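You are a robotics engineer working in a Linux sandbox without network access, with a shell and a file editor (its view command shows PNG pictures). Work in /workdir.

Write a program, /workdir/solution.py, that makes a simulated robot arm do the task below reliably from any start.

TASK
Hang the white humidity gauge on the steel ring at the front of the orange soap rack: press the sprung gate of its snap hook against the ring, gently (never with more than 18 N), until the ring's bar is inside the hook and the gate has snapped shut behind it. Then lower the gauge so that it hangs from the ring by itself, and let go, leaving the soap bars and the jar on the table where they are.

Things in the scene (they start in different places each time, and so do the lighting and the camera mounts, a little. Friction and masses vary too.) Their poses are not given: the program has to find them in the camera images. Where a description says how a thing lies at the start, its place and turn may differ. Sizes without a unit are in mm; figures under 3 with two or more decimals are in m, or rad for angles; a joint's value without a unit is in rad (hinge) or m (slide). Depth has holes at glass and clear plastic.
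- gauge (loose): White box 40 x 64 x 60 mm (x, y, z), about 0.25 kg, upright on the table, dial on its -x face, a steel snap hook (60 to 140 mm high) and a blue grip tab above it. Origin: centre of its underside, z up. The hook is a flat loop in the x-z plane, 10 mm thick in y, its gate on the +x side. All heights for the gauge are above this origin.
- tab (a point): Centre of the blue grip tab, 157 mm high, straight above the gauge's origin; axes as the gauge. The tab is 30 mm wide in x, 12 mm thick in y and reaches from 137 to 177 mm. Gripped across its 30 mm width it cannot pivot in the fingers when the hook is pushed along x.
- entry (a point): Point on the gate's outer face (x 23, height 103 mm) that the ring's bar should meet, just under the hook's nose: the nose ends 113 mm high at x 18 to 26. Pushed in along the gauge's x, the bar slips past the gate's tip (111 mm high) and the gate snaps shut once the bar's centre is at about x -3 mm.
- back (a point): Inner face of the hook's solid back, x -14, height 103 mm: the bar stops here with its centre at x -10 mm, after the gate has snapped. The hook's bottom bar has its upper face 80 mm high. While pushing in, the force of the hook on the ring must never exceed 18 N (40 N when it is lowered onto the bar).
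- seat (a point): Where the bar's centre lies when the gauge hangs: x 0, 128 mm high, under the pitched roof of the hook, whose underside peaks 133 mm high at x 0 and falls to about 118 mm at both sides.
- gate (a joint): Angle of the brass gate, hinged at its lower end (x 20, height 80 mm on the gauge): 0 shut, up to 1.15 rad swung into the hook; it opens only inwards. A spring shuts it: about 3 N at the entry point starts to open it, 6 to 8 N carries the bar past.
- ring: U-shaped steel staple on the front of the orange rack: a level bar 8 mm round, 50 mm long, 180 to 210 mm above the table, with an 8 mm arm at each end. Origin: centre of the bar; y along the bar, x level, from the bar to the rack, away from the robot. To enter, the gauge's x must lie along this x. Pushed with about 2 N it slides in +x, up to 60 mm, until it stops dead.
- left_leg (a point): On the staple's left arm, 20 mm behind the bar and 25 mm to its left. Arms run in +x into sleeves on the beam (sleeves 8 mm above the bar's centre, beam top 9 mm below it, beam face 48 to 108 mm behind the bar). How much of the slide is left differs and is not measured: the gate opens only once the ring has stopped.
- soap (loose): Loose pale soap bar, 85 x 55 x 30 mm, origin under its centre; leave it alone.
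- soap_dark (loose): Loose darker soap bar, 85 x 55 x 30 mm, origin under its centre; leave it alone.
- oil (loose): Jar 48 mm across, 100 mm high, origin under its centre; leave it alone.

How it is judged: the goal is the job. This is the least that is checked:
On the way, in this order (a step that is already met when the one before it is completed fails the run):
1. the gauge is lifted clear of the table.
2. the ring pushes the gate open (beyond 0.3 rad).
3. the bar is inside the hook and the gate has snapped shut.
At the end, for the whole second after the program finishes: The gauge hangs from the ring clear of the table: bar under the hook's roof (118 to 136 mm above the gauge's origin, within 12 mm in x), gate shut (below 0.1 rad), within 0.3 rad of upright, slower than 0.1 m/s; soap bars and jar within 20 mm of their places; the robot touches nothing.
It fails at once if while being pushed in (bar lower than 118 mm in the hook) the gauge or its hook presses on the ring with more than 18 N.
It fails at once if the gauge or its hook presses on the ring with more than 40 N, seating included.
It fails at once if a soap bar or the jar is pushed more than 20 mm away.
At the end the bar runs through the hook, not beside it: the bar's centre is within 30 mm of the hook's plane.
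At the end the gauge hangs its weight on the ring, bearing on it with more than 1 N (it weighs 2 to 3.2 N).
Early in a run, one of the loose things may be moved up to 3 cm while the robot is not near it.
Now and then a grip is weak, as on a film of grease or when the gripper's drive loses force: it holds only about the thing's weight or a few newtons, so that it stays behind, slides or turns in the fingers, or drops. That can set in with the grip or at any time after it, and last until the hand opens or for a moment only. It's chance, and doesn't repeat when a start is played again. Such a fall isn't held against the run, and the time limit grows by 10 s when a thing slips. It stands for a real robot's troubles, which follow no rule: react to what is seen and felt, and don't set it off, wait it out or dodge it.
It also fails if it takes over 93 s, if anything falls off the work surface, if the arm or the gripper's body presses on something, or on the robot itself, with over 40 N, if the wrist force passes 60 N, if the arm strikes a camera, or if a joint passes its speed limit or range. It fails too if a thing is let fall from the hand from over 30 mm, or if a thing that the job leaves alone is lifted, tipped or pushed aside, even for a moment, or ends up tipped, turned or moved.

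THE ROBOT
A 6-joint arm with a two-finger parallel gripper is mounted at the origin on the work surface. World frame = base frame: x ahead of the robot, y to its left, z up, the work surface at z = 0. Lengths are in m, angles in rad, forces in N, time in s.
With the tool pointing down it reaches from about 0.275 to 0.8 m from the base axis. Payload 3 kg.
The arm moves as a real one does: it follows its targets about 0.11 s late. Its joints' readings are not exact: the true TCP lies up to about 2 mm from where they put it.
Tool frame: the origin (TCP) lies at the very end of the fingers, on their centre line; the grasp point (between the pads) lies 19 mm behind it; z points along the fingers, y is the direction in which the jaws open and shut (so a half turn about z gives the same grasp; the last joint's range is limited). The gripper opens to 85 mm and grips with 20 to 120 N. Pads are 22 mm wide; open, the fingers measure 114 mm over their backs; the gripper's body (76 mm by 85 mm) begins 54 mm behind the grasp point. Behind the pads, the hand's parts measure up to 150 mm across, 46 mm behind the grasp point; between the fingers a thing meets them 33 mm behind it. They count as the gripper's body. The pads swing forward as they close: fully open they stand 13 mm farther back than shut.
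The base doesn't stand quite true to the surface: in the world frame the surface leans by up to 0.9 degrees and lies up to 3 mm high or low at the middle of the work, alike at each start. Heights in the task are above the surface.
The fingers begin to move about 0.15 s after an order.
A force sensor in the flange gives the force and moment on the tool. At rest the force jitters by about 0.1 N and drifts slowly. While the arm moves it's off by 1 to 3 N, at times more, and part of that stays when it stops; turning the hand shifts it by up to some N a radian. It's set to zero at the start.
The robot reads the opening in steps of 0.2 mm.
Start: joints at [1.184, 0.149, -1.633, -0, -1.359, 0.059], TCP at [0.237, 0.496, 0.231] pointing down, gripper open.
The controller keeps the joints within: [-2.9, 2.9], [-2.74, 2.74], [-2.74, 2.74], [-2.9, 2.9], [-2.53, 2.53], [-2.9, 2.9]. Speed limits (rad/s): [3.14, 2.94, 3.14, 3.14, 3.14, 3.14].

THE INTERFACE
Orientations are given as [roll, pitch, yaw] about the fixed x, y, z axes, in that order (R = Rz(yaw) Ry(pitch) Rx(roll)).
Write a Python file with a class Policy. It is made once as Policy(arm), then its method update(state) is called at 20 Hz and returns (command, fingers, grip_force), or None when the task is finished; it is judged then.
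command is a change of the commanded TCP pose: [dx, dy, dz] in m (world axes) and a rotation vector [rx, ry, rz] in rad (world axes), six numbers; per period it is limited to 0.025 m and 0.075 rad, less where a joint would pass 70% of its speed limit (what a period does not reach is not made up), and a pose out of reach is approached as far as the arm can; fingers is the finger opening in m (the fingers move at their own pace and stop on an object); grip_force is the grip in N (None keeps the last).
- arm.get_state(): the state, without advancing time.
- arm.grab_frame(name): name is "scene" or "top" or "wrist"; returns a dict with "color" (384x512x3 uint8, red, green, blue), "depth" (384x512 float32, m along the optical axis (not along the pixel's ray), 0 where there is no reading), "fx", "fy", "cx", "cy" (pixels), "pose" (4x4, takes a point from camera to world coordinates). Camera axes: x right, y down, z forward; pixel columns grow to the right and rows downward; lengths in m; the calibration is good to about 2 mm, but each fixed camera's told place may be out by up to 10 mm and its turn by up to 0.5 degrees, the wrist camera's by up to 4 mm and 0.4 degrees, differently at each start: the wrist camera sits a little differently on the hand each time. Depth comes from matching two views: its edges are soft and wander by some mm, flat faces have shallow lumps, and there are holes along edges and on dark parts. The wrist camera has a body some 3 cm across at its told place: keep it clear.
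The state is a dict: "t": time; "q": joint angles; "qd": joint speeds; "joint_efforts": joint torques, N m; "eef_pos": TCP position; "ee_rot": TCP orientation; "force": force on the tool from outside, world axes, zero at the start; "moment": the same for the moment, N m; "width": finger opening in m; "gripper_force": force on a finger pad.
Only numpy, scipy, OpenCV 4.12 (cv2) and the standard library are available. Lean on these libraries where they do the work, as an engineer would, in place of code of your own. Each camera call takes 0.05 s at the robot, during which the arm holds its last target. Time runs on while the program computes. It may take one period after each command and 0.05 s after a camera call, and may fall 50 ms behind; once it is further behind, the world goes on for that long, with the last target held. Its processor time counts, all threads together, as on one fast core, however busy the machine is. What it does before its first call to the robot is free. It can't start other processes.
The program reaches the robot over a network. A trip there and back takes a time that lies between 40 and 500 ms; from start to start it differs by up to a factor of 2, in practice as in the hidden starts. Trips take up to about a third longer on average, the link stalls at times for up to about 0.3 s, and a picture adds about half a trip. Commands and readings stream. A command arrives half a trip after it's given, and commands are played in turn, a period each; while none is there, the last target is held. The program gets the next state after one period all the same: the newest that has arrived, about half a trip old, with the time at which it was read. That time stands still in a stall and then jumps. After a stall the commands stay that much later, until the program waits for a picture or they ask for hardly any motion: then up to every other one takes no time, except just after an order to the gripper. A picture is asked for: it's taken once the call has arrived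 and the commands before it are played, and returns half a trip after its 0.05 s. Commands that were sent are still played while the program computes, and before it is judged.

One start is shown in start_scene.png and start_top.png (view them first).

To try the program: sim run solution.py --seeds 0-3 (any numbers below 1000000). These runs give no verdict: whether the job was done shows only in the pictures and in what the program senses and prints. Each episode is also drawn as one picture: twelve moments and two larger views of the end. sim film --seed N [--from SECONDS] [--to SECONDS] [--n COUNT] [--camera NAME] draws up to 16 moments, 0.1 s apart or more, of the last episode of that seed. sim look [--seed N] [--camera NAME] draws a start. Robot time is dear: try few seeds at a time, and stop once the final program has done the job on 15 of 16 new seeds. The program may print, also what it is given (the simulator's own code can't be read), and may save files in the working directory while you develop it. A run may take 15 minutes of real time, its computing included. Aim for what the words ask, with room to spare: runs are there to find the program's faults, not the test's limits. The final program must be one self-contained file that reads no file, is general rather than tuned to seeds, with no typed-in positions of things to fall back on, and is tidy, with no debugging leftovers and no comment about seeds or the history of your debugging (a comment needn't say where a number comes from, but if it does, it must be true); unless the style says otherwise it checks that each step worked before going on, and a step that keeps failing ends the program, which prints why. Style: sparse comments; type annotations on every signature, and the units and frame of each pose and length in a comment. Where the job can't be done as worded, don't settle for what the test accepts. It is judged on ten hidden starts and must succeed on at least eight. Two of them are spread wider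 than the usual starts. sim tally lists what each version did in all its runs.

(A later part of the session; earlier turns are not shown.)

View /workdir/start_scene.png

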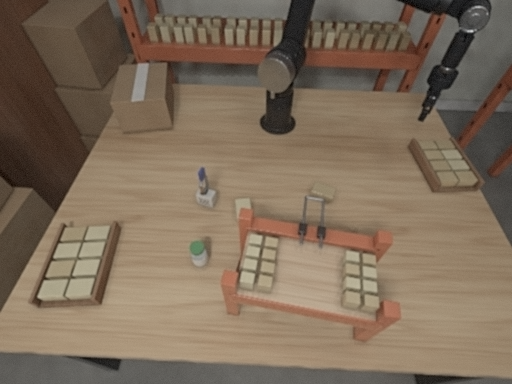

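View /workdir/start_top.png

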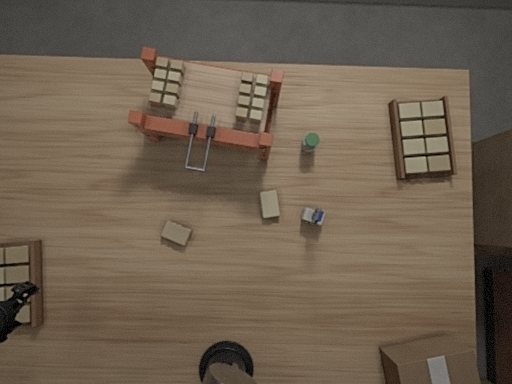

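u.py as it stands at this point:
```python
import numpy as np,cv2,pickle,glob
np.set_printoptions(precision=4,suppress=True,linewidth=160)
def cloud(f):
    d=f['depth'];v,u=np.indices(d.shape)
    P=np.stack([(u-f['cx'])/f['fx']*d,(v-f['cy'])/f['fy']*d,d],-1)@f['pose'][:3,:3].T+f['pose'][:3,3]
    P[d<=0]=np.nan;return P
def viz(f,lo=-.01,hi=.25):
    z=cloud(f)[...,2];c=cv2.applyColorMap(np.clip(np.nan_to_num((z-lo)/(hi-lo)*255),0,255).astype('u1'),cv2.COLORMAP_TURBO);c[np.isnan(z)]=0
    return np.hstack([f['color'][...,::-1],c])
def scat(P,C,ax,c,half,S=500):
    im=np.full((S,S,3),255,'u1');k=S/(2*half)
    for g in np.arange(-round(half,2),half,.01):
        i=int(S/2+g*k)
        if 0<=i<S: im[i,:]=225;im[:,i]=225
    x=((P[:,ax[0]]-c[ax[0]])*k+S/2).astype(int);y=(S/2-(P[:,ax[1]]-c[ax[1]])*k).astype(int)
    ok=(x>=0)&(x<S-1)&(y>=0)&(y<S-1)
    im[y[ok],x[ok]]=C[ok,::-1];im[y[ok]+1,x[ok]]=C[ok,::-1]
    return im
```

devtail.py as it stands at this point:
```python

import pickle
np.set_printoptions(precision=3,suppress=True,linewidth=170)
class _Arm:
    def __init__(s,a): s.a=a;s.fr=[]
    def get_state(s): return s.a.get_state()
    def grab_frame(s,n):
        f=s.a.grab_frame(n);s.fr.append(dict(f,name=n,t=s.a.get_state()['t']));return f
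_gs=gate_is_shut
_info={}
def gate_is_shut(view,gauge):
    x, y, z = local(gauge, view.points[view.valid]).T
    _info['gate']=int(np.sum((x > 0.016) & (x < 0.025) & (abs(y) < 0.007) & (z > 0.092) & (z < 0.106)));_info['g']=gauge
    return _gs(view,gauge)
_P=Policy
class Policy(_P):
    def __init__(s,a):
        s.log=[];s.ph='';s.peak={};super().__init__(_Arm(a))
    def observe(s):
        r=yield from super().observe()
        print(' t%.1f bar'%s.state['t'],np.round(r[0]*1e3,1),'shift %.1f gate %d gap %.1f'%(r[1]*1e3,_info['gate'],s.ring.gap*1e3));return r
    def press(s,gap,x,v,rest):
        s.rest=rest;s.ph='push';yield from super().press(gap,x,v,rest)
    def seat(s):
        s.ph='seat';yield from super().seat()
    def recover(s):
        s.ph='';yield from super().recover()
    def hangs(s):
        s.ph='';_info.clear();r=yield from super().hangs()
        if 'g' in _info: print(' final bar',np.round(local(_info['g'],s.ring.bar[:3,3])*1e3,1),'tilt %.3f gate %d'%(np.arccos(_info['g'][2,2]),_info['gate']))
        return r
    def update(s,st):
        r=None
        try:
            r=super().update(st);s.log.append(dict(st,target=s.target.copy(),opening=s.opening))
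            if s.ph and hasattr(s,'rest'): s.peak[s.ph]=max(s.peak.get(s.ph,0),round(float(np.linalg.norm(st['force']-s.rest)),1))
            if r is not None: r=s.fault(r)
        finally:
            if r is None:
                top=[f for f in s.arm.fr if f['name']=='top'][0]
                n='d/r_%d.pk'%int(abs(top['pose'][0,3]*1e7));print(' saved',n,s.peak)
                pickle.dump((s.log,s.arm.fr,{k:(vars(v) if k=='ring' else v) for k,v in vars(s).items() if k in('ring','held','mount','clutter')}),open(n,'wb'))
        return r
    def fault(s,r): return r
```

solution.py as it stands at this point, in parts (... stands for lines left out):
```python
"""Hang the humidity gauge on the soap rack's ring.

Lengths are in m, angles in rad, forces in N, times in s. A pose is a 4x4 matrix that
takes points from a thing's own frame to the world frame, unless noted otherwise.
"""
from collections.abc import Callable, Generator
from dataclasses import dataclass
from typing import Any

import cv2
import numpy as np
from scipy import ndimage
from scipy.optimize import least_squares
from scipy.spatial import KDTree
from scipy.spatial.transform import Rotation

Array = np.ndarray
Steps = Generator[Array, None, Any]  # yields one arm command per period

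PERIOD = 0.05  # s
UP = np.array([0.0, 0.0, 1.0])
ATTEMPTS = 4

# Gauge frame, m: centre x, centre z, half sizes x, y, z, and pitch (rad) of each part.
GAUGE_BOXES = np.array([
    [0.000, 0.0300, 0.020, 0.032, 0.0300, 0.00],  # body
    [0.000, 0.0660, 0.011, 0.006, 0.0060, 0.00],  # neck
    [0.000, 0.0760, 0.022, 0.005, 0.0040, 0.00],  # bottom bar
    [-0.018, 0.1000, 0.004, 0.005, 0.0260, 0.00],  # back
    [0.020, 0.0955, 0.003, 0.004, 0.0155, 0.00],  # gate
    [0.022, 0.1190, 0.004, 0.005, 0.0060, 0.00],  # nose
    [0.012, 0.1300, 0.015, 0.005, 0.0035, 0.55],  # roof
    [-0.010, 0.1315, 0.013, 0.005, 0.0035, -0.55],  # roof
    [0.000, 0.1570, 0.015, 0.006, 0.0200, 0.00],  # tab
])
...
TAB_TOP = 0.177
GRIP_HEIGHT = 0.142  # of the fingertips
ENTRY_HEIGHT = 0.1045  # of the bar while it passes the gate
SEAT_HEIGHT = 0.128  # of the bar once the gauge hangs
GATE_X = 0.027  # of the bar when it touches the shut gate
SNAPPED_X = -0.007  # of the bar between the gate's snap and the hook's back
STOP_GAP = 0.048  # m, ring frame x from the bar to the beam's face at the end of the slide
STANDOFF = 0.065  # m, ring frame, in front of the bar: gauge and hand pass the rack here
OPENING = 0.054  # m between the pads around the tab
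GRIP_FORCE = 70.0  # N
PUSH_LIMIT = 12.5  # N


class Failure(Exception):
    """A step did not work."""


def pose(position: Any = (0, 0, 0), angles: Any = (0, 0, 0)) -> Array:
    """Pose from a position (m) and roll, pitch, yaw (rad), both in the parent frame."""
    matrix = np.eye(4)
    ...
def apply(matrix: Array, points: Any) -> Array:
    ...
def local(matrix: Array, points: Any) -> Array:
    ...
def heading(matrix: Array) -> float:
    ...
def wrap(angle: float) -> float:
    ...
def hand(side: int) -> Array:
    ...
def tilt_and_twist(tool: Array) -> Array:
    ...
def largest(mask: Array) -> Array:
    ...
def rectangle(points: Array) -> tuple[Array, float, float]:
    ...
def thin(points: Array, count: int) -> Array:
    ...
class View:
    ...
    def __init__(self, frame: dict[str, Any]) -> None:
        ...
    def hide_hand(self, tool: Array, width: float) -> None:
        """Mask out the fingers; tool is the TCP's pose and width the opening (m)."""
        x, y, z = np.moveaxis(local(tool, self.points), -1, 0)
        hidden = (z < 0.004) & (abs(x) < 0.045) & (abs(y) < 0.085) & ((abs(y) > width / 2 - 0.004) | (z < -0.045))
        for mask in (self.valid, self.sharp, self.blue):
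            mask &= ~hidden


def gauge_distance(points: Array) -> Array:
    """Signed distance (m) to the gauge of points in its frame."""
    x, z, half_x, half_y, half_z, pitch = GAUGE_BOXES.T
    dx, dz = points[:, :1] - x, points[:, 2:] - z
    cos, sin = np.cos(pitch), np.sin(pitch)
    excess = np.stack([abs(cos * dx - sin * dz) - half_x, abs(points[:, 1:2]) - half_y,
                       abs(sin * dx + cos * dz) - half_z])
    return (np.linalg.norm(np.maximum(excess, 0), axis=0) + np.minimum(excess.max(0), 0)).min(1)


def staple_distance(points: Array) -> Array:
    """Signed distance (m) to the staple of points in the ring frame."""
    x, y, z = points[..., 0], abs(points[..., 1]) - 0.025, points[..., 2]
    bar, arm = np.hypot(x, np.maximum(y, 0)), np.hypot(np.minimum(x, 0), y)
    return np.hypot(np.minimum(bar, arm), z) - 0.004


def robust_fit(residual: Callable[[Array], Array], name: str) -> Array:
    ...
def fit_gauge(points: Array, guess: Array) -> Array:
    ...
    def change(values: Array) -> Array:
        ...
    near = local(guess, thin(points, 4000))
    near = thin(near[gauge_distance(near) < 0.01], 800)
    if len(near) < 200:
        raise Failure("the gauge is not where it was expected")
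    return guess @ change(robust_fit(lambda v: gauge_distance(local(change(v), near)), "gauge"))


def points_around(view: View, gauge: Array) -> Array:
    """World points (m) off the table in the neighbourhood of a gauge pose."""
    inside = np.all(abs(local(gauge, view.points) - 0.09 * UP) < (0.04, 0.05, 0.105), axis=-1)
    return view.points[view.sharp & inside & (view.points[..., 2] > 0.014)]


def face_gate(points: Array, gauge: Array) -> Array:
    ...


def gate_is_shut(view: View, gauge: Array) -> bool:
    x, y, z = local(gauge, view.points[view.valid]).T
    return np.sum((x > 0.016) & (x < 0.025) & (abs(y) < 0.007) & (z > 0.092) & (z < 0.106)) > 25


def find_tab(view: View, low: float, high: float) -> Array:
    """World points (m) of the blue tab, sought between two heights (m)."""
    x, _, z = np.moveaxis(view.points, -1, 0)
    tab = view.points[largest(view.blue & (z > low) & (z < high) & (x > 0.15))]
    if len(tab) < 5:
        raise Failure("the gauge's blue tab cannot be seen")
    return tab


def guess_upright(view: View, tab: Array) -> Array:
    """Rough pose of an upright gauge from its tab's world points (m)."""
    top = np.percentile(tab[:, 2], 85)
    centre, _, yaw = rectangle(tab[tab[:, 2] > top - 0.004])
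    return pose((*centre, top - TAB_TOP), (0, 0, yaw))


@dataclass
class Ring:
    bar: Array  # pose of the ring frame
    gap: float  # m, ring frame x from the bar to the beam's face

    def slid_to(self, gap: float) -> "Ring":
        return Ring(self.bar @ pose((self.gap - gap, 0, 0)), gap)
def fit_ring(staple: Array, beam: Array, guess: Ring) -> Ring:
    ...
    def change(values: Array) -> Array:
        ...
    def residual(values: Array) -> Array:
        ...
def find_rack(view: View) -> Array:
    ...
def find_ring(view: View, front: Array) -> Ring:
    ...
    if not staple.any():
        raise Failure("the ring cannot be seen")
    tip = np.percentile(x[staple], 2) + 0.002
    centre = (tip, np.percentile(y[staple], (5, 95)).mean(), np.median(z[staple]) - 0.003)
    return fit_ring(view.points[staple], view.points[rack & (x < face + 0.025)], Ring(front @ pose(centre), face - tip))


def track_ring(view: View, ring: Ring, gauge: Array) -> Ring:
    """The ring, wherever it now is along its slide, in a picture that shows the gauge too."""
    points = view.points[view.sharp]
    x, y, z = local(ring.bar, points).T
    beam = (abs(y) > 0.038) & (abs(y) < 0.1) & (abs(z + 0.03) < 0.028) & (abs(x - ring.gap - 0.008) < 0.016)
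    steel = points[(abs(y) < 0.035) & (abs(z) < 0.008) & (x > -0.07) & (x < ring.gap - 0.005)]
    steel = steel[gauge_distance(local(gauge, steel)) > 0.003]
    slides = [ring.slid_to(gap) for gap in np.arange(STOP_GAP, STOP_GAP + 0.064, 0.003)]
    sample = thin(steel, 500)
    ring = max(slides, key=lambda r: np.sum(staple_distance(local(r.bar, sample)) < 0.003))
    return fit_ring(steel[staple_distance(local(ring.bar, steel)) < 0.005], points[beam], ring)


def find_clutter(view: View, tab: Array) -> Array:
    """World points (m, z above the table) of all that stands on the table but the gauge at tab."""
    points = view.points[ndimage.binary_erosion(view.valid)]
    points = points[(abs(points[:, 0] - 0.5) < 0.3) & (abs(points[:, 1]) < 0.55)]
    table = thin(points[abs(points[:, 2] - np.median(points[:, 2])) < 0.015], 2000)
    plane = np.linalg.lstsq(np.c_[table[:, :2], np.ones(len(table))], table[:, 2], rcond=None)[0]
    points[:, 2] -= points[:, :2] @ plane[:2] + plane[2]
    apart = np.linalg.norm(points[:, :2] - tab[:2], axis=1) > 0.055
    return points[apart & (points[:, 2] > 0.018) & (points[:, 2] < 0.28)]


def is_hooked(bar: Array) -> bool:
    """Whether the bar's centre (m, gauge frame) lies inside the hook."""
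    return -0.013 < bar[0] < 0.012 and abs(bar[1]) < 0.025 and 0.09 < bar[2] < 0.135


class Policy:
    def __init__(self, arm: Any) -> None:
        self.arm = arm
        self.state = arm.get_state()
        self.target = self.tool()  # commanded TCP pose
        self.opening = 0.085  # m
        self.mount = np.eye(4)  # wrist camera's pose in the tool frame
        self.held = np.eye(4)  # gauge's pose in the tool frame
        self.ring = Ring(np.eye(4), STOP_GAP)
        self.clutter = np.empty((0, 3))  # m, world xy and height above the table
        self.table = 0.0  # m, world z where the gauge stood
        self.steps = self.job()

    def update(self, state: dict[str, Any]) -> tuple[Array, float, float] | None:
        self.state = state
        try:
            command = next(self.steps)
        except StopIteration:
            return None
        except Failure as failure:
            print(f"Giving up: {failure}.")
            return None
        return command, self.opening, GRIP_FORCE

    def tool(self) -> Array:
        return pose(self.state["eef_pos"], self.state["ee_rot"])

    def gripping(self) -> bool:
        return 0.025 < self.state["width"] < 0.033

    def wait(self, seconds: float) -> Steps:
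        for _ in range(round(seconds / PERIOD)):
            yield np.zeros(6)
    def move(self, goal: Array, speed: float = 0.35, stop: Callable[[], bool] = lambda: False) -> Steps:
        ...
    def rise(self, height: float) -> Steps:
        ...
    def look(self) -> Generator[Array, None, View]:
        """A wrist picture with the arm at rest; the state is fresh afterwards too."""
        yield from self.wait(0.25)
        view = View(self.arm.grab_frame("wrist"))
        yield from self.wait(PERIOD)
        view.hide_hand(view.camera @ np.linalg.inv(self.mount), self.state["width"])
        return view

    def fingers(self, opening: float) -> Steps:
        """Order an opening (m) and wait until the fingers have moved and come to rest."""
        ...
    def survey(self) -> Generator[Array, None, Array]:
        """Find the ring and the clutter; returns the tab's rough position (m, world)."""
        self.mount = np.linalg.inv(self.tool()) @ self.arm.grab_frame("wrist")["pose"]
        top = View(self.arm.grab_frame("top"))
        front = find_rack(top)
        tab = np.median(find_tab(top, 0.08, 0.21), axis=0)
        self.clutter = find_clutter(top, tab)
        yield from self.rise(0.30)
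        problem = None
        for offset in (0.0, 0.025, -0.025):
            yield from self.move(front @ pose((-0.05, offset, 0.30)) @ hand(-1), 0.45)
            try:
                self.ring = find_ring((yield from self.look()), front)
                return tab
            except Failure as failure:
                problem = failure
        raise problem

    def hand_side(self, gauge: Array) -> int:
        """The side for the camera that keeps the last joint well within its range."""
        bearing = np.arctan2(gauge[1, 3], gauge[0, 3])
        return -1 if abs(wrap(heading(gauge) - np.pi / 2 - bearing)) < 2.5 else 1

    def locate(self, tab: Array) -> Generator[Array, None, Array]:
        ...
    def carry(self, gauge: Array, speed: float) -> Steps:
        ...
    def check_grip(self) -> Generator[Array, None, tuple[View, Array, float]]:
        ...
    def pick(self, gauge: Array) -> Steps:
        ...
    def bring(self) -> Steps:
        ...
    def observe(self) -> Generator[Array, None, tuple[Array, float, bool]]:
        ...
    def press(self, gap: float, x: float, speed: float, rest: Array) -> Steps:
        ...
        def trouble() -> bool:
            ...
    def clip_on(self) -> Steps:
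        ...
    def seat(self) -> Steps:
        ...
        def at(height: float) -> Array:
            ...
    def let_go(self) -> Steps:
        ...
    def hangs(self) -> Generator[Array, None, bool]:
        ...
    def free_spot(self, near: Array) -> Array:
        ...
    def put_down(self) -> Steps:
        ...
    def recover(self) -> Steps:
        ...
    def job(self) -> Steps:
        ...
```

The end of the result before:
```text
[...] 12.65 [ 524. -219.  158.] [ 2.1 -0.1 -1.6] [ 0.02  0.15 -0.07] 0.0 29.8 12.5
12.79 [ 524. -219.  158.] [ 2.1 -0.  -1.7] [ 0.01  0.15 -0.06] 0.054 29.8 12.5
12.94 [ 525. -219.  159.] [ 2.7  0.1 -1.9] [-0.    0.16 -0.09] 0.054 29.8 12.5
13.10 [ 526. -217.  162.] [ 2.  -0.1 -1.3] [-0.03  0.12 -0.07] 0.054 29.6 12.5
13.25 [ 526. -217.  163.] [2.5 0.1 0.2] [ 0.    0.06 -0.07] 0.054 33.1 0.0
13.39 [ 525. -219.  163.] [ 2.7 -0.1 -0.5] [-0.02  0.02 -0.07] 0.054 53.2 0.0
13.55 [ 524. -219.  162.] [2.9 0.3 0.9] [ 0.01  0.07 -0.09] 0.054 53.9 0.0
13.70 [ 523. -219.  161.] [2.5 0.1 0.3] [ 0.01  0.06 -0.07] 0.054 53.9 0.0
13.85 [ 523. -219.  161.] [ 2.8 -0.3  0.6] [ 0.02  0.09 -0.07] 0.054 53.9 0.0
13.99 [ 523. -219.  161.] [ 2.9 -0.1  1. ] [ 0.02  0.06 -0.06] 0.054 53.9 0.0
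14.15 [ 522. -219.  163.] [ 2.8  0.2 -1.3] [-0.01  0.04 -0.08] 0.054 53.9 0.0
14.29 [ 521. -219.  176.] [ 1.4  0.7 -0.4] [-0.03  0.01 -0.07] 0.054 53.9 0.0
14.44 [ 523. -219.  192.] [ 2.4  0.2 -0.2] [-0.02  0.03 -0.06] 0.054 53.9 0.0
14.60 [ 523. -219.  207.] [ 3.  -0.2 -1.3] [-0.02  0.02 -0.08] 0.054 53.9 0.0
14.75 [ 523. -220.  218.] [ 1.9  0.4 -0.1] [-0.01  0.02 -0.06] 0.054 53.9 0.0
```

```bash
cd /workdir; cat > kin.py <<'E'
from u import *
from scipy.optimize import least_squares
import solution as S
L=[s for n in glob.glob('d/r_*') for s in pickle.load(open(n,'rb'))[0][::15]]
q=np.array([s['q'] for s in L]);p=np.array([s['eef_pos'] for s in L]);print(q.min(0),q.max(0))
r=p[:,0]*np.cos(q[:,0])+p[:,1]*np.sin(q[:,0]);lat=-p[:,0]*np.sin(q[:,0])+p[:,1]*np.cos(q[:,0]);print(lat.mean(),lat.std())
a=np.c_[q[:,1],q[:,1]-q[:,2],q[:,1]-q[:,2]-q[:,4]];o=np.ones((len(q),1));z=0*o
A=np.r_[np.c_[np.sin(a),np.cos(a),o,z],np.c_[np.cos(a),-np.sin(a),z,o]];x,res,*_=np.linalg.lstsq(A,np.r_[r,p[:,2]],rcond=None);print(x,np.sqrt(res/len(A)))
for n in('d/r_4629875.pk','d/r_4212778.pk'):
  log,fr,v=pickle.load(open(n,'rb'))
  print([(round(b['t'],2),round(b['gripper_force'])) for a,b in zip(log,log[1:]) if abs(a['gripper_force']-b['gripper_force'])>1])
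for n in glob.glob('d/r_*'):
  log,fr,v=pickle.load(open(n,'rb'));g=[s['gripper_force'] for s in log if s['opening']==0 and s['width']<.03];print(n,np.percentile(g,[2,50,98]),[round(b['t']-a['t'],2) for a,b in zip(fr,fr[1:2])])
log,fr,v=pickle.load(open('d/r_4648510.pk','rb'))
f=fr[4];V=S.View(f);P=S.local(V.camera@np.linalg.inv(v['mount']),V.points[V.sharp]);m=P[:,2]<0.005
C=f['color'][V.sharp]
cv2.imwrite('m.png',np.hstack([scat(P[m],C[m],(1,2),[0,0,-.04],.08),scat(P[m],C[m],(0,2),[0,0,-.04],.08),scat(v['clutter'],np.c_[v['clutter'][:,2]*900,v['clutter'][:,:2]*0].astype('u1'),(0,1),[.5,0,0],.6)]))
E
python3 kin.py
```

View /workdir/m.png

```text
[-0.7331 -0.4706 -2.1025 -0.0208 -1.546   0.0589] [ 1.1839  0.501  -1.1975  0.0119 -1.167   2.5309]
-0.03304228185598657 0.0015408931713709305
[ 0.3768  0.5032  0.3185 -0.0002 -0.0002 -0.0002  0.0011  0.2826] [0.0002]
[(10.74, 71), (11.24, 68), (11.29, 60), (11.34, 59), (22.08, 72), (22.83, 72), (28.74, 41), (28.79, 0)]
[(10.41, 69), (10.46, 70), (11.75, 72), (20.82, 0), (27.76, 69), (27.81, 71), (28.41, 69), (28.93, 72), (37.7, 72), (42.92, 0)]
d/r_4451010.pk [69.1657 69.2349 71.1265] [0.36]
d/r_4582296.pk [69.1303 69.2842 71.139 ] [0.28]
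d/r_4648510.pk [12.4996 69.222  70.8821] [0.44]
d/r_4274767.pk [69.1254 69.2468 71.1106] [0.33]
d/r_4531556.pk [69.0988 69.1606 71.0746] [0.35]
d/r_4212778.pk [69.1227 72.3445 72.6755] [0.27]
d/r_4629875.pk [57.8782 58.0094 72.3076] [0.32]
d/r_4255887.pk [78.9351 79.1452 81.2549] [0.35]
d/r_4375533.pk [69.1551 69.2912 71.1784] [0.3]
d/r_4619619.pk [69.1643 69.268  71.0965] [0.39]
d/r_4595239.pk [69.1045 69.2038 71.0889] [0.38]
d/r_4325294.pk [69.0962 69.249  71.0648] [0.34]
d/r_4406091.pk [69.1644 69.2664 71.1444] [0.32]
d/r_4405906.pk [79.0303 79.3011 81.2732] [0.43]
```

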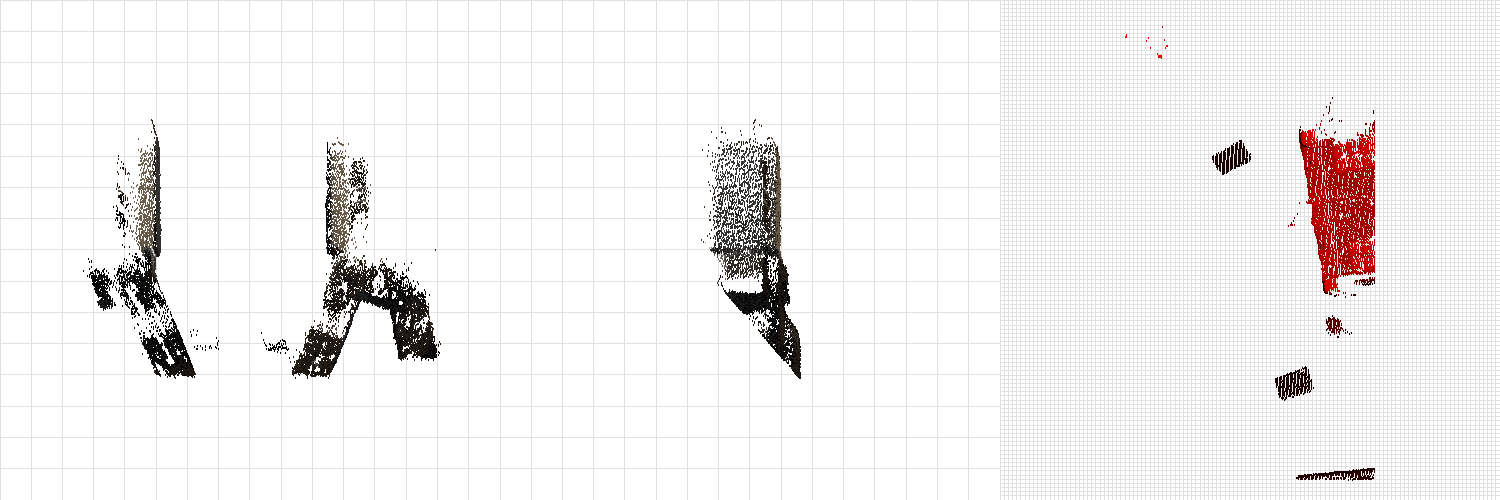

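```bash
cd /workdir; cp solution.py v2.py; cat > ed.py <<'E'
s=open('v2.py').read()
def between(a,b,new):
    global s
    i=s.index(a);j=s.index(b,i) if b else len(s);s=s[:i]+new+s[j:]
def rep(a,b):
    global s
    assert s.count(a)==1,a;s=s.replace(a,b)
rep("from dataclasses import dataclass\n","from dataclasses import dataclass\nfrom itertools import product\n")
rep("import Rotation\n","import Rotation, Slerp\n")
between("# Gauge frame, m: centre","class Failure",'''# Boxes: centre x, y, z and half sizes x, y, z (m), pitch (rad).
GAUGE_BOXES = np.array([  # gauge frame
    [0.000, 0, 0.0300, 0.020, 0.032, 0.0300, 0],  # body
    [0.000, 0, 0.0660, 0.011, 0.006, 0.0060, 0],  # neck
    [0.000, 0, 0.0760, 0.022, 0.005, 0.0040, 0],  # bottom bar
    [-0.018, 0, 0.1000, 0.004, 0.005, 0.0260, 0],  # back
    [0.020, 0, 0.0955, 0.003, 0.004, 0.0155, 0],  # gate
    [0.022, 0, 0.1190, 0.004, 0.005, 0.0060, 0],  # nose
    [0.012, 0, 0.1300, 0.015, 0.005, 0.0035, 0.55],  # roof, gate side
    [-0.010, 0, 0.1315, 0.013, 0.005, 0.0035, -0.55],  # roof, back side
    [0.000, 0, 0.1570, 0.015, 0.006, 0.0200, 0],  # tab
])
HAND_BOXES = np.array([  # tool frame, fingers at OPENING
    [0.00, 0.000, -0.022, 0.012, 0.041, 0.022, 0],  # fingers
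    [0.00, 0.000, -0.075, 0.019, 0.068, 0.033, 0],  # knuckles
    [0.00, 0.000, -0.190, 0.043, 0.043, 0.117, 0],  # body
    [0.07, 0.016, -0.150, 0.022, 0.022, 0.025, 0],  # camera
])
WRIST_LENGTH = 0.32  # m, along tool z from the wrist's centre to the TCP

# Gauge frame, m.
TAB_HEIGHT = 0.157
TAB_TOP = 0.177
GRIP_HEIGHT = 0.142  # of the fingertips
# The bar's centre on its way through the hook: (x, z) in the gauge frame, m.
CLEAR = (0.038, 0.1045)
AT_GATE = (0.028, 0.1045)
UNDER_NOSE = (0.019, 0.1045)
PAST_NOSE = (0.010, 0.1050)
SNAPPED = (-0.0055, 0.1080)
SEAT = (0.0, 0.1280)

STOP_GAP = 0.048  # m, ring frame x from the bar to the beam's face at the end of the slide
SLIDE = 0.060  # m, ring frame x
STANDOFF = 0.065  # m, ring frame, in front of the bar: gauge and hand pass the rack here
LOOK_HEIGHT = 0.30  # m, world z of the TCP, above the rack's posts
OPENING = 0.054  # m between the pads around the tab
FIRM_GRIP, LIGHT_GRIP, STRONG_GRIP = 70.0, 25.0, 120.0  # N
PUSH_LIMIT = 12.0  # N


''')
between("def gauge_distance","def staple_distance",'''def box_distance(points: Array, boxes: Array) -> Array:
    """Signed distance (m) from points to the nearest box, both in the same frame."""
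    x, y, z = (points[:, None] - boxes[:, :3]).transpose(2, 0, 1)
    cos, sin = np.cos(boxes[:, 6]), np.sin(boxes[:, 6])
    excess = abs(np.stack([cos * x - sin * z, y, sin * x + cos * z])) - boxes[:, 3:6].T[:, None]
    return (np.linalg.norm(np.maximum(excess, 0), axis=0) + np.minimum(excess.max(0), 0)).min(1)


def gauge_distance(points: Array) -> Array:
    """Signed distance (m) to the gauge of points in its frame."""
    return box_distance(points, GAUGE_BOXES)


''')
rep('''def points_around(''','''def best_guess(points: Array, guesses: list[Array], tolerance: float) -> Array:
    """The gauge pose that has the most world points within tolerance (m) of its surface."""
    sample = thin(points, 300)
    return max(guesses, key=lambda guess: np.sum(abs(gauge_distance(local(guess, sample))) < tolerance))


def points_around(''')
between("def find_tab","@dataclass",'''def find_tab(view: View) -> Array:
    """World points (m) of the blue tab."""
    x, y, z = np.moveaxis(view.points, -1, 0)
    tab = view.points[largest(view.blue & (z > 0.008) & (z < 0.28) & (x > 0.15) & (np.hypot(x, y) < 0.85))]
    if len(tab) < 5 or np.ptp(tab[:, :2], axis=0).max() < 0.008:
        raise Failure("the gauge's blue tab cannot be seen")
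    return tab


def find_gauge(view: View) -> Array:
    """The gauge's pose, standing, hanging or fallen, up to a half turn about its z."""
    tab = find_tab(view)
    top = np.percentile(tab[:, 2], 85)
    if top > TAB_TOP - 0.012:
        centre, _, yaw = rectangle(tab[tab[:, 2] > top - 0.004])
        guess = pose((*centre, top - TAB_TOP), (0, 0, yaw))
        with suppress(Failure):
            return fit_gauge(points_around(view, guess), guess)
    centre = tab.mean(axis=0) - 0.008 * UP
    points = view.points[view.sharp & (view.points[..., 2] > 0.014)]
    points = points[np.linalg.norm(points - centre, axis=1) < 0.175]
    lean = np.arccos(np.clip((centre[2] - 0.025) / (TAB_HEIGHT - 0.02), -1, 0.99))
    guesses = [pose(centre, (0, lean + extra, bearing)) @ pose(-TAB_HEIGHT * UP, (0, 0, spin))
               for bearing, extra, spin in product(np.radians(range(0, 360, 8)), (-0.12, 0, 0.12), (0, np.pi / 2))]
    gauge = best_guess(points, guesses, 0.006)
    with suppress(Failure):
        gauge = fit_gauge(points, gauge)
    return fit_gauge(points, gauge)


def table_height(view: View, place: Array) -> float:
    """World z (m) of the table around a place (m, world)."""
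    x, y, z = view.points[view.sharp].T
    table = z[(np.hypot(x - place[0], y - place[1]) < 0.15) & (abs(z) < 0.016)]
    if len(table) < 100:
        raise Failure("the table cannot be seen")
    return float(np.median(table))


''')
rep("from dataclasses","from contextlib import suppress\nfrom dataclasses")
between("def track_ring","    points = view.points[view.sharp]\n    x, y, z = local(ring.bar",'''def track_ring(view: View, ring: Ring, gauge: Array) -> Ring:
    """The ring, wherever it now is along its slide, leaving out the gauge at the given pose."""
''')
rep("STOP_GAP + 0.064","STOP_GAP + SLIDE + 0.004")
rep("axis=1) > 0.055","axis=1) > 0.065")
between("def is_hooked","class Policy",'''def find_obstacles(view: View, gauge: Array) -> Array:
    """World points (m) of everything above the table but the gauge at the given pose."""
    points = thin(view.points[view.sharp & (view.points[..., 2] > 0.02)], 6000)
    return points[gauge_distance(local(gauge, points)) > 0.012]


def is_hooked(bar: Array) -> bool:
    """Whether the bar's centre (m, gauge frame) lies inside the hook."""
    return -0.013 < bar[0] < 0.012 and abs(bar[1]) < 0.025 and 0.09 < bar[2] < 0.135


def is_upright(gauge: Array, tolerance: float = 0.1) -> bool:
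    return gauge[2, 2] > np.cos(tolerance)


def reachable(tool: Array) -> bool:
    """Whether a TCP pose keeps the wrist within reach, off its limits and away from its straight pose."""
    wrist = apply(tool, -WRIST_LENGTH * UP)[:2]
    radius = np.linalg.norm(wrist)
    outward = tool[:2, 2] @ wrist / radius
    twist = wrap(tilt_and_twist(tool)[2] - np.arctan2(wrist[1], wrist[0]))
    return 0.27 < radius < 0.8 and -0.83 < outward < 0.6 and tool[2, 2] < -0.4 and abs(twist) < 2.5


def plan_grasp(gauge: Array, obstacles: Array) -> tuple[Array, bool]:
    """TCP pose on the tab that clears the obstacles (m, world), and whether it is the grasp for hanging."""
    obstacles = thin(obstacles[np.linalg.norm(obstacles - apply(gauge, TAB_HEIGHT * UP), axis=1) < 0.2], 1500)

    def clearance(grasp: Array) -> float:
        above = grasp @ pose(-0.045 * UP)
        path = (grasp, grasp @ pose(-0.02 * UP), above, pose(0.04 * UP) @ above, pose(0.08 * UP) @ above)
        distances = np.concatenate([box_distance(local(tool, obstacles), HAND_BOXES) for tool in path])
        return float(np.sort(np.r_[distances, np.ones(4)])[3])

    for side in (-1, 1):
        grasp = gauge @ pose(GRIP_HEIGHT * UP) @ hand(side)
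        if is_upright(gauge) and reachable(grasp) and clearance(grasp) > 0.004:
            return grasp, True
    options = []
    for spin, lean, side in product((0, np.pi / 2), (0, 0.45, -0.45, 0.8, -0.8, 1.1, -1.1), (-1, 1)):
        grasp = gauge @ pose(TAB_HEIGHT * UP, (lean, 0, spin)) @ pose(-0.007 * UP) @ hand(side)
        if abs(grasp[2, 1]) < 0.45 and grasp[2, 2] < -0.65 and reachable(grasp):
            options.append((min(clearance(grasp), 0.015) - 0.002 * abs(lean), grasp))
    score, grasp = max(options, key=lambda option: option[0], default=(-1, None))
    if score < -0.004:
        raise Failure("the hand cannot get at the tab")
    return grasp, False


''')
rep("        self.opening = 0.085  # m\n","        self.opening = 0.085  # m\n        self.grip = FIRM_GRIP  # N\n")
rep("self.opening, GRIP_FORCE","self.opening, self.grip")
rep("# m, world z where the gauge stood","# m, world z of the table where the gauge last stood")
between("    def gripping","    def wait",'''    def in_hand(self) -> bool:
        return self.opening == 0 and self.state["width"] > 0.007

    def grip_is_sound(self) -> bool:
        """Whether the pads lie on opposite faces of the tab and squeeze it."""
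        expected = 0.029 if abs(self.held[1, 0]) > 0.7 else 0.011
        return abs(self.state["width"] - expected) < 0.004 and self.state["gripper_force"] > 0.4 * self.grip

''')
rep('''        yield from self.wait(PERIOD)
        view.hide_hand(view.camera @ np.linalg.inv(self.mount), self.state["width"])
''','''        yield from self.wait(PERIOD)
        tool = view.camera @ np.linalg.inv(self.mount)
        view.hide_hand(tool, self.state["width"])
        if np.linalg.norm(apply(tool, -0.1 * UP) - apply(self.target, -0.1 * UP)) > 0.006:
            self.target = tool  # the controller has cut a move short
''')
rep("find_tab(top, 0.08, 0.21)","find_tab(top)")
rep("self.rise(0.30)","self.rise(LOOK_HEIGHT)")
rep("offset, 0.30))","offset, LOOK_HEIGHT))")
between("    def hand_side",None,'''    def search(self) -> Generator[Array, None, Array]:
        """The tab's rough position (m, world), from any camera, with the arm drawn aside if need be."""
        yield from self.rise(LOOK_HEIGHT)
        with suppress(Failure):
            return np.median(find_tab((yield from self.look())), axis=0)
        for aside in (False, True):
            if aside:
                yield from self.move(pose(angles=(0, 0, 0.6)) @ self.target)
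            for camera in ("top", "scene"):
                with suppress(Failure):
                    return np.median(find_tab(View(self.arm.grab_frame(camera))), axis=0)
        raise Failure("no camera sees the gauge")

    def locate(self, tab: Array) -> Generator[Array, None, tuple[Array, Array]]:
        """The gauge's pose and the obstacles around it (m, world), from its tab's rough position (m, world)."""
        self.opening = OPENING
        yield from self.move(pose((tab[0], tab[1] - 0.01, LOOK_HEIGHT)) @ hand(-1))
        view = yield from self.look()
        gauge = find_gauge(view)
        obstacles = find_obstacles(view, gauge)
        if is_upright(gauge):
            close = next(filter(reachable, (gauge @ pose((-0.01 * side, 0.02 * side, 0.21)) @ hand(side)
                                            for side in (-1, 1))), self.target.copy())
            beside = obstacles[np.linalg.norm(obstacles[:, :2] - close[:2, 3], axis=1) < 0.075]
            close[2, 3] = max(close[2, 3], beside[:, 2].max(initial=0) + 0.02)
        else:
            close = pose((*apply(gauge, 0.1 * UP)[:2], 0.27)) @ hand(-1)
        yield from self.move(close, 0.25)
        view = yield from self.look()
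        gauge = find_gauge(view)
        if is_upright(gauge):
            gauge = face_gate(points_around(view, gauge), gauge)
        self.table = table_height(view, gauge[:3, 3])
        return gauge, np.vstack([obstacles, find_obstacles(view, gauge)])

    def carry(self, gauge: Array, speed: float) -> Steps:
        """Take the held gauge to a pose at speed (m/s)."""
        if not (yield from self.move(gauge @ np.linalg.inv(self.held), speed, lambda: not self.grip_is_sound())):
            raise Failure("the grip gave way")

    def check_grip(self) -> Generator[Array, None, tuple[View, Array, float]]:
        """Measure the gauge in the hand: the picture, its pose, and how far (m) the hook has shifted."""
        view = yield from self.look()
        if not self.in_hand():
            raise Failure("the gauge is not in the hand")
        tool = view.camera @ np.linalg.inv(self.mount)
        expected = tool @ self.held
        points = points_around(view, expected)
        points = points[staple_distance(local(self.ring.bar, points)) > 0.004]
        guesses = [pose(-slide * UP) @ expected for slide in np.arange(0, 0.036, 0.004)]
        gauge = fit_gauge(points, best_guess(points, guesses, 0.003))
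        self.held = np.linalg.inv(tool) @ gauge
        hook = AT_GATE[1] * UP
        return view, gauge, float(np.linalg.norm(apply(gauge, hook) - apply(expected, hook)))

    def take(self, gauge: Array, grasp: Array, grip: float) -> Steps:
        """Close the fingers with grip (N) on the tab of the gauge at a pose, from the TCP pose grasp."""
        above = grasp @ pose(-0.045 * UP)
        if np.linalg.norm(tilt_and_twist(above) - tilt_and_twist(self.target)) > 0.3 or self.target[2, 3] > 0.225:
            yield from self.move(pose((max(self.target[2, 3], 0.26) - above[2, 3]) * UP) @ above, 0.25)
        yield from self.move(above, 0.2)
        rest = self.state["force"].copy()
        if not (yield from self.move(grasp, 0.09, lambda: np.linalg.norm(self.state["force"] - rest) > 10)):
            yield from self.move(above, 0.1)
            raise Failure("the hand touched something on the way to the tab")
        self.held, self.grip = np.linalg.inv(grasp) @ gauge, grip
        yield from self.wait(0.1)
        yield from self.fingers(0.0)
        if not self.grip_is_sound():
            raise Failure("the fingers have no sound grip on the tab")

    def lift(self) -> Steps:
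        yield from self.carry(pose(0.018 * UP) @ self.target @ self.held, 0.08)
        _, gauge, _ = yield from self.check_grip()
        if gauge[2, 3] - self.table < 0.012:
            raise Failure("the gauge did not come up with the hand")

    def at(self, bar: tuple[float, float], gap: float | None = None) -> Array:
        """Gauge pose that has the bar, slid to gap (m), at (x, z) in the gauge frame (m)."""
        return self.ring.slid_to(gap or self.ring.gap).bar @ pose((-bar[0], 0, -bar[1]))

    def bring(self) -> Steps:
        """Carry the gauge around the rack, above the clutter, to just in front of the bar."""
        bar = self.ring.bar
        start = self.target @ self.held
        x, y, _ = local(bar, start[:3, 3])
        route = [start[:3, 3], apply(bar, (min(x, -STANDOFF), y, 0)), apply(bar, (-STANDOFF, 0, 0))]
        track = np.vstack([np.linspace(a[:2], b[:2], 25) for a, b in zip(route, route[1:])])
        x, y, _ = local(bar, self.clutter).T
        loose = self.clutter[((x < self.ring.gap - 0.03) | (abs(y) > 0.24)) & (self.clutter[:, 2] < 0.115)]
        below = loose[KDTree(track).query(loose[:, :2])[0] < 0.075, 2]
        height = self.table + 0.025 + (np.percentile(below, 99) if len(below) > 10 else 0)
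        yield from self.carry(pose((height - start[2, 3]) * UP) @ start, 0.15)
        for point in route[1:]:
            yield from self.carry(pose((*point[:2], height), (0, 0, heading(bar))), 0.18)
        yield from self.carry(self.at(CLEAR), 0.12)

    def observe(self) -> Generator[Array, None, tuple[Array, float, bool]]:
        """The bar's centre (m, gauge frame), the hook's shift in the hand (m), whether the gate is shut."""
        view, gauge, shift = yield from self.check_grip()
        self.ring = track_ring(view, self.ring, gauge)
        return local(gauge, self.ring.bar[:3, 3]), shift, gate_is_shut(view, gauge)

    def press(self, gauge: Array, speed: float, rest: Array, limit: float = PUSH_LIMIT) -> Steps:
        """Push the gauge to a pose at speed (m/s), unless the force departs from rest (world) by limit (N)."""
        def trouble() -> bool:
            return np.linalg.norm(self.state["force"] - rest) > limit or not self.grip_is_sound()

        if not (yield from self.move(gauge @ np.linalg.inv(self.held), speed, trouble)):
            reason = "the hook met too much resistance" if self.grip_is_sound() else "the grip gave way"
            back = self.tool()[:3, 3] - 0.001 * self.ring.bar[:3, 0] - self.target[:3, 3]
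            yield from self.move(pose(back) @ self.target, 0.08)
            raise Failure(reason)

    def clip_on(self) -> Steps:
        """Slide the ring to its stop, then press on until the gate has snapped shut behind the bar."""
        _, shift, _ = yield from self.observe()
        if shift > 0.004:
            raise Failure("the gauge slid in the fingers on the way")
        rest = self.state["force"].copy()
        yield from self.press(self.at(AT_GATE, min(self.ring.gap, STOP_GAP + 0.003)), 0.035, rest)
        bar, shift, _ = yield from self.observe()
        if shift > 0.003 or abs(bar[2] - AT_GATE[1]) > 0.004:
            raise Failure("the gate did not meet the bar at the right height")
        yield from self.press(self.at(UNDER_NOSE, STOP_GAP), 0.009, rest, 9.0)
        yield from self.press(self.at(PAST_NOSE, STOP_GAP), 0.014, rest)
        for extra, speed in ((0, 0.010), (0.0015, 0.003)):
            yield from self.press(self.at((SNAPPED[0] - extra, SNAPPED[1] + extra), STOP_GAP), speed, rest)
            bar, _, shut = yield from self.observe()
            if not is_hooked(bar):
                raise Failure("the bar did not get into the hook")
            if shut:
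                return
        raise Failure("the gate did not snap shut")

    def lower(self, gauge: Array, speed: float, limit: float) -> Steps:
        """Lower the gauge to a pose at speed (m/s), or until something bears it up with limit (N)."""
        def borne() -> bool:
            return self.state["force"][2] - rest > limit

        rest = self.state["force"][2]
        if not (yield from self.move(gauge @ np.linalg.inv(self.held), speed, borne)):
            yield from self.move(pose((self.state["eef_pos"][2] - self.target[2, 3]) * UP) @ self.target, 0.08)

    def seat(self) -> Steps:
        """Lower the gauge until the ring takes its weight."""
        self.grip = LIGHT_GRIP
        height = local(self.target @ self.held, self.ring.bar[:3, 3])[2]
        if height < SEAT[1] - 0.004:
            yield from self.lower(self.at((SEAT[0], SEAT[1] - 0.003)), 0.013, 4.0)
        bar, _, _ = yield from self.observe()
        if not is_hooked(bar):
            raise Failure("the bar has left the hook")
        if bar[2] < SEAT[1] - 0.0005:
            yield from self.lower(self.at((SEAT[0], SEAT[1] + 0.0015)), 0.002, 2.0)

    def let_go(self) -> Steps:
        yield from self.fingers(OPENING)
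        yield from self.move(self.target @ pose(-0.06 * UP), 0.1)

    def hangs(self) -> Generator[Array, None, bool]:
        """Whether the gauge is seen hanging on the bar, upright, with its gate shut."""
        for _ in range(3):
            view = yield from self.look()
            try:
                gauge = find_gauge(view)
                gauge = gauge @ pose(angles=(0, 0, np.pi * (gauge[:3, 0] @ self.ring.bar[:3, 0] < 0)))
                self.ring = track_ring(view, self.ring, gauge)
            except Failure:
                return False
            bar = local(gauge, self.ring.bar[:3, 3])
            if not is_hooked(bar):
                return False
            if bar[2] > SEAT[1] - 0.008 and is_upright(gauge, 0.15) and gate_is_shut(view, gauge):
                return True
            yield from self.wait(1.0)
        return False

    def free_spot(self, gauge: Array) -> Array:
        """Upright pose on a clear patch in front of the ring, near the held gauge's present pose."""
        grid = np.mgrid[0.25:0.65:0.01, -0.45:0.45:0.01].reshape(2, -1).T
        spots = np.c_[grid, np.full(len(grid), self.table)]
        room = KDTree(self.clutter[:, :2]).query(grid)[0] > 0.08
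        room &= local(self.ring.bar, spots)[:, 0] < (-0.095 if is_upright(gauge, 0.5) else -0.14)
        spots = spots[room & (np.linalg.norm(grid, axis=1) > 0.33)]
        yaw = heading(Rotation.align_vectors([UP], [gauge[:3, 2]])[0].as_matrix() @ gauge[:3, :3])
        spots = spots[np.argsort(np.linalg.norm(spots - gauge[:3, 3], axis=1))]
        for place, turn in product(spots[:600:5], (0, 0.6, -0.6, 1.2, -1.2)):
            spot = pose(place, (0, 0, yaw + turn))
            if reachable(spot @ np.linalg.inv(self.held)):
                return spot
        raise Failure("there is no room to put the gauge down")

    def put_down(self) -> Steps:
        """Stand the held gauge upright on a clear patch, however poor the grip is."""
        def go(goal: Array, speed: float) -> Steps:
            if not (yield from self.move(goal @ np.linalg.inv(self.held), speed, lambda: not self.in_hand())):
                raise Failure("the gauge fell out of the hand")

        gauge = self.target @ self.held
        spot = self.free_spot(gauge)
        x, y, _ = local(self.ring.bar, gauge[:3, 3])
        if abs(y) < 0.08 and x > -0.045 and is_upright(gauge, 0.5):
            gauge = pose(0.004 * UP - (x + 0.045) * self.ring.bar[:3, 0]) @ gauge
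            yield from go(gauge, 0.06)
        gauge = pose(max(0, self.table + 0.075 - apply(gauge, 0.03 * UP)[2]) * UP) @ gauge
        yield from go(gauge, 0.1)
        shift = spot[:3, 3] - apply(gauge, 0.03 * UP)
        if abs(y) > 0.08 and x > -STANDOFF:
            yield from go(pose(-(x + STANDOFF) * self.ring.bar[:3, 0]) @ gauge, 0.15)
        yield from go(pose((*shift[:2], 0)) @ gauge, 0.15)
        turn = Slerp([0, 1], Rotation.from_matrix([gauge[:3, :3], spot[:3, :3]]))
        for share in (1,) if is_upright(gauge, 0.5) else (1 / 3, 2 / 3, 1):
            yield from go(pose(spot[:3, 3] + 0.075 * UP, turn(share).as_euler("xyz")) @ pose(-0.03 * UP), 0.15)
        with suppress(Failure):
            view, _, _ = yield from self.check_grip()
            self.table = spot[2, 3] = table_height(view, spot[:3, 3])
        yield from go(pose(0.012 * UP) @ spot, 0.06)
        self.grip = LIGHT_GRIP
        yield from self.lower(pose(0.001 * UP) @ spot, 0.012, 5.0)

    def recover(self) -> Steps:
        """Empty the hand after a failed step, leaving the gauge on the ring or on the table."""
        with suppress(Failure):
            yield from self.observe()
        gauge = self.target @ self.held
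        try:
            if self.in_hand() and is_hooked(local(gauge, self.ring.bar[:3, 3])):
                yield from self.seat()
            elif self.in_hand() and apply(gauge, 0.03 * UP)[2] > self.table + 0.045:
                yield from self.put_down()
            elif self.in_hand() and is_upright(gauge):
                yield from self.lower(pose((self.table + 0.001 - gauge[2, 3]) * UP) @ gauge, 0.015, 5.0)
        except Failure as failure:
            if self.in_hand():
                raise
            print(f"While recovering: {failure}.")
        yield from self.let_go()

    def attempt(self, tab: Array | None) -> Steps:
        """One go at the job, from the tab's rough position (m, world) if that is known."""
        if tab is None:
            tab = yield from self.search()
        gauge, obstacles = yield from self.locate(tab)
        if is_hooked(local(gauge, self.ring.bar[:3, 3])):
            return
        grasp, for_hanging = plan_grasp(gauge, obstacles)
        yield from self.take(gauge, grasp, FIRM_GRIP if for_hanging else STRONG_GRIP)
        if for_hanging:
            yield from self.lift()
            yield from self.bring()
            yield from self.clip_on()
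            yield from self.seat()
        else:
            print("The gauge is fallen or hemmed in: standing it in the open first.")
            yield from self.put_down()
        yield from self.let_go()

    def job(self) -> Steps:
        tab = yield from self.survey()
        problem = "it was not seen hanging"
        for _ in range(ATTEMPTS):
            try:
                yield from self.attempt(tab)
            except Failure as failure:
                problem = str(failure)
                print(f"At {self.state['t']:.0f} s: {problem}.")
                if self.opening == 0:
                    yield from self.recover()
            if (yield from self.hangs()):
                print("The gauge hangs on the ring.")
                return
            tab = None
        raise Failure(f"the gauge is not on the ring after {ATTEMPTS} attempts; last problem: {problem}")
''')
rep("ATTEMPTS = 4","ATTEMPTS = 5")
open('solution.py','w').write(s)
E
python3 ed.py
python3 - <<'E'
s=open('devtail.py').read()
s=s.replace("def press(s,gap,x,v,rest):\n        s.rest=rest;s.ph='push';yield from super().press(gap,x,v,rest)","def press(s,g,v,rest,*a):\n        s.rest=rest;s.ph='push';yield from super().press(g,v,rest,*a)")
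s=s.replace("_P=Policy","""_pg=plan_grasp
def plan_grasp(g,o):
    r=_pg(g,o);print(' gauge',g[:3,3],'z',g[:3,2],'x',g[:3,0],'grasp',tilt_and_twist(r[0]),r[1]);return r
_P=Policy""")
open('devtail.py','w').write(s)
E
cat > fault.py <<'E'

class Policy(Policy):
    done=False;n=0
    def fault(s,r):
        if not s.done and s.opening==0:
            g=s.target@s.held;b=local(g,s.ring.bar[:3,3])
            if COND(s,g,b): s.done=True;s.n=NN;print(' FAULT',s.state['t'],b)
        if s.n>0:
            s.n-=1;return r[0],.036,r[2]
        return r
NN=7
E
(cat solution.py devtail.py fault.py; echo "COND=lambda s,g,b: s.ph=='push' and b[0]<.022") > dev1.py
cat > off.py <<'E'
from u import *
import solution as S,time
for n in sorted(glob.glob('d/r_*')):
  log,fr,v=pickle.load(open(n,'rb'));O=[]
  for f in fr[3:5]:
    V=S.View(f);V.hide_hand(V.camera@np.linalg.inv(v['mount']),.054);g=S.find_gauge(V);O.append(S.find_obstacles(V,g))
  g=S.face_gate(S.points_around(V,g),g);t=time.time();r=S.plan_grasp(g,np.vstack(O));print(n,g[:3,3],round(S.heading(g),2),r[1],S.table_height(V,g[:3,3])-g[2,3],time.time()-t)
E
python3 off.py; sim run dev1.py --seeds 15-16
```

```text
d/r_4212778.pk [ 0.4647 -0.2443  0.0035] 0.35 True 1.4203408069332624e-05 0.020076990127563477
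d/r_4255887.pk [ 0.5219 -0.3055  0.0035] 0.06 True 0.00017507217915398166 0.01647353172302246
d/r_4274767.pk [ 0.5077 -0.0106 -0.0036] 0.44 True -3.864051177153438e-05 0.019045591354370117
d/r_4325294.pk [ 0.4579 -0.0552 -0.001 ] 0.54 True -5.71150356223904e-05 0.01910090446472168
d/r_4375533.pk [ 0.5513 -0.1911 -0.0005] -0.56 True 9.87541214054477e-05 0.01922917366027832
d/r_4405906.pk [ 0.5123 -0.2612  0.0021] -0.28 True 0.0004902597180139884 0.019841670989990234
d/r_4406091.pk [ 0.5497 -0.3056  0.0039] -0.58 False 0.0005942073466119191 0.10713434219360352
d/r_4451010.pk [ 0.5496 -0.2623  0.0049] 0.46 True 0.00034629658162228794 0.020116567611694336
d/r_4531556.pk [ 0.5084 -0.0738  0.0035] 0.27 True 0.0006621770553477957 0.020715713500976562
d/r_4582296.pk [ 0.4349 -0.2226  0.0035] -0.04 True 0.0005006987780956512 0.01844024658203125
d/r_4595239.pk [ 0.4308 -0.1554  0.0029] -0.48 True 0.0003616047674482453 0.014281034469604492
d/r_4619619.pk [ 0.5511 -0.0405  0.0024] 0.49 True 0.0008890072250310743 0.014683008193969727
d/r_4629875.pk [ 0.4854 -0.4531  0.0077] 0.21 True 0.0003797265923414922 0.01408529281616211
d/r_4648510.pk [ 0.5225 -0.2194  0.0006] -0.09 True 0.00047107885985078757 0.018292665481567383
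seed 15: ran (35.67 s)
  peaks (forces smoothed over 0.04 s; joint_speed as a share of its limit): {'wrist_N': 30.94, 'joint_speed': 0.28}
  printed:
     gauge [ 0.564 -0.134  0.003] z [-0.013  0.002  1.   ] x [ 0.998 -0.056  0.013] grasp [ 0.447 -0.037 -1.624] False
    The gauge is fallen or hemmed in: standing it in the open first.
    At 23 s: the hook cannot be seen.
    At 26 s: the hook cannot be seen.
    At 30 s: the hook cannot be seen.
    At 34 s: the hook cannot be seen.
    Giving up: the gauge is not on the ring after 5 attempts; last problem: the hook cannot be seen.
     saved d/r_4373358.pk {}
seed 16: ran (41.89 s, 0.29 s of it while the program computed)
  peaks (forces smoothed over 0.04 s; joint_speed as a share of its limit): {'wrist_N': 15.48, 'joint_speed': 0.33}
  printed:
     gauge [ 0.487 -0.298  0.005] z [-0.001  0.011  1.   ] x [ 0.85  -0.527  0.007] grasp [-0.011 -0.001 -2.125] True
     t17.5 bar [ 38.3  -1.2 105.2] shift 0.1 gate 181 gap 72.8
     FAULT 18.0833 [ 0.02  -0.     0.105]
    At 19 s: the grip gave way.
    At 26 s: the hand cannot get at the tab.
    At 31 s: the hand cannot get at the tab.
    At 35 s: the hand cannot get at the tab.
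    At 40 s: the hand cannot get at the tab.
    Giving up: the gauge is not on the ring after 5 attempts; last problem: the hand cannot get at the tab.
     saved d/r_4356724.pk {'push': 7.6}
seed 15 drawn, picture: /workdir/pics/film_21_15.png
seed 16 drawn, picture: /workdir/pics/film_21_16.png
2 run
```

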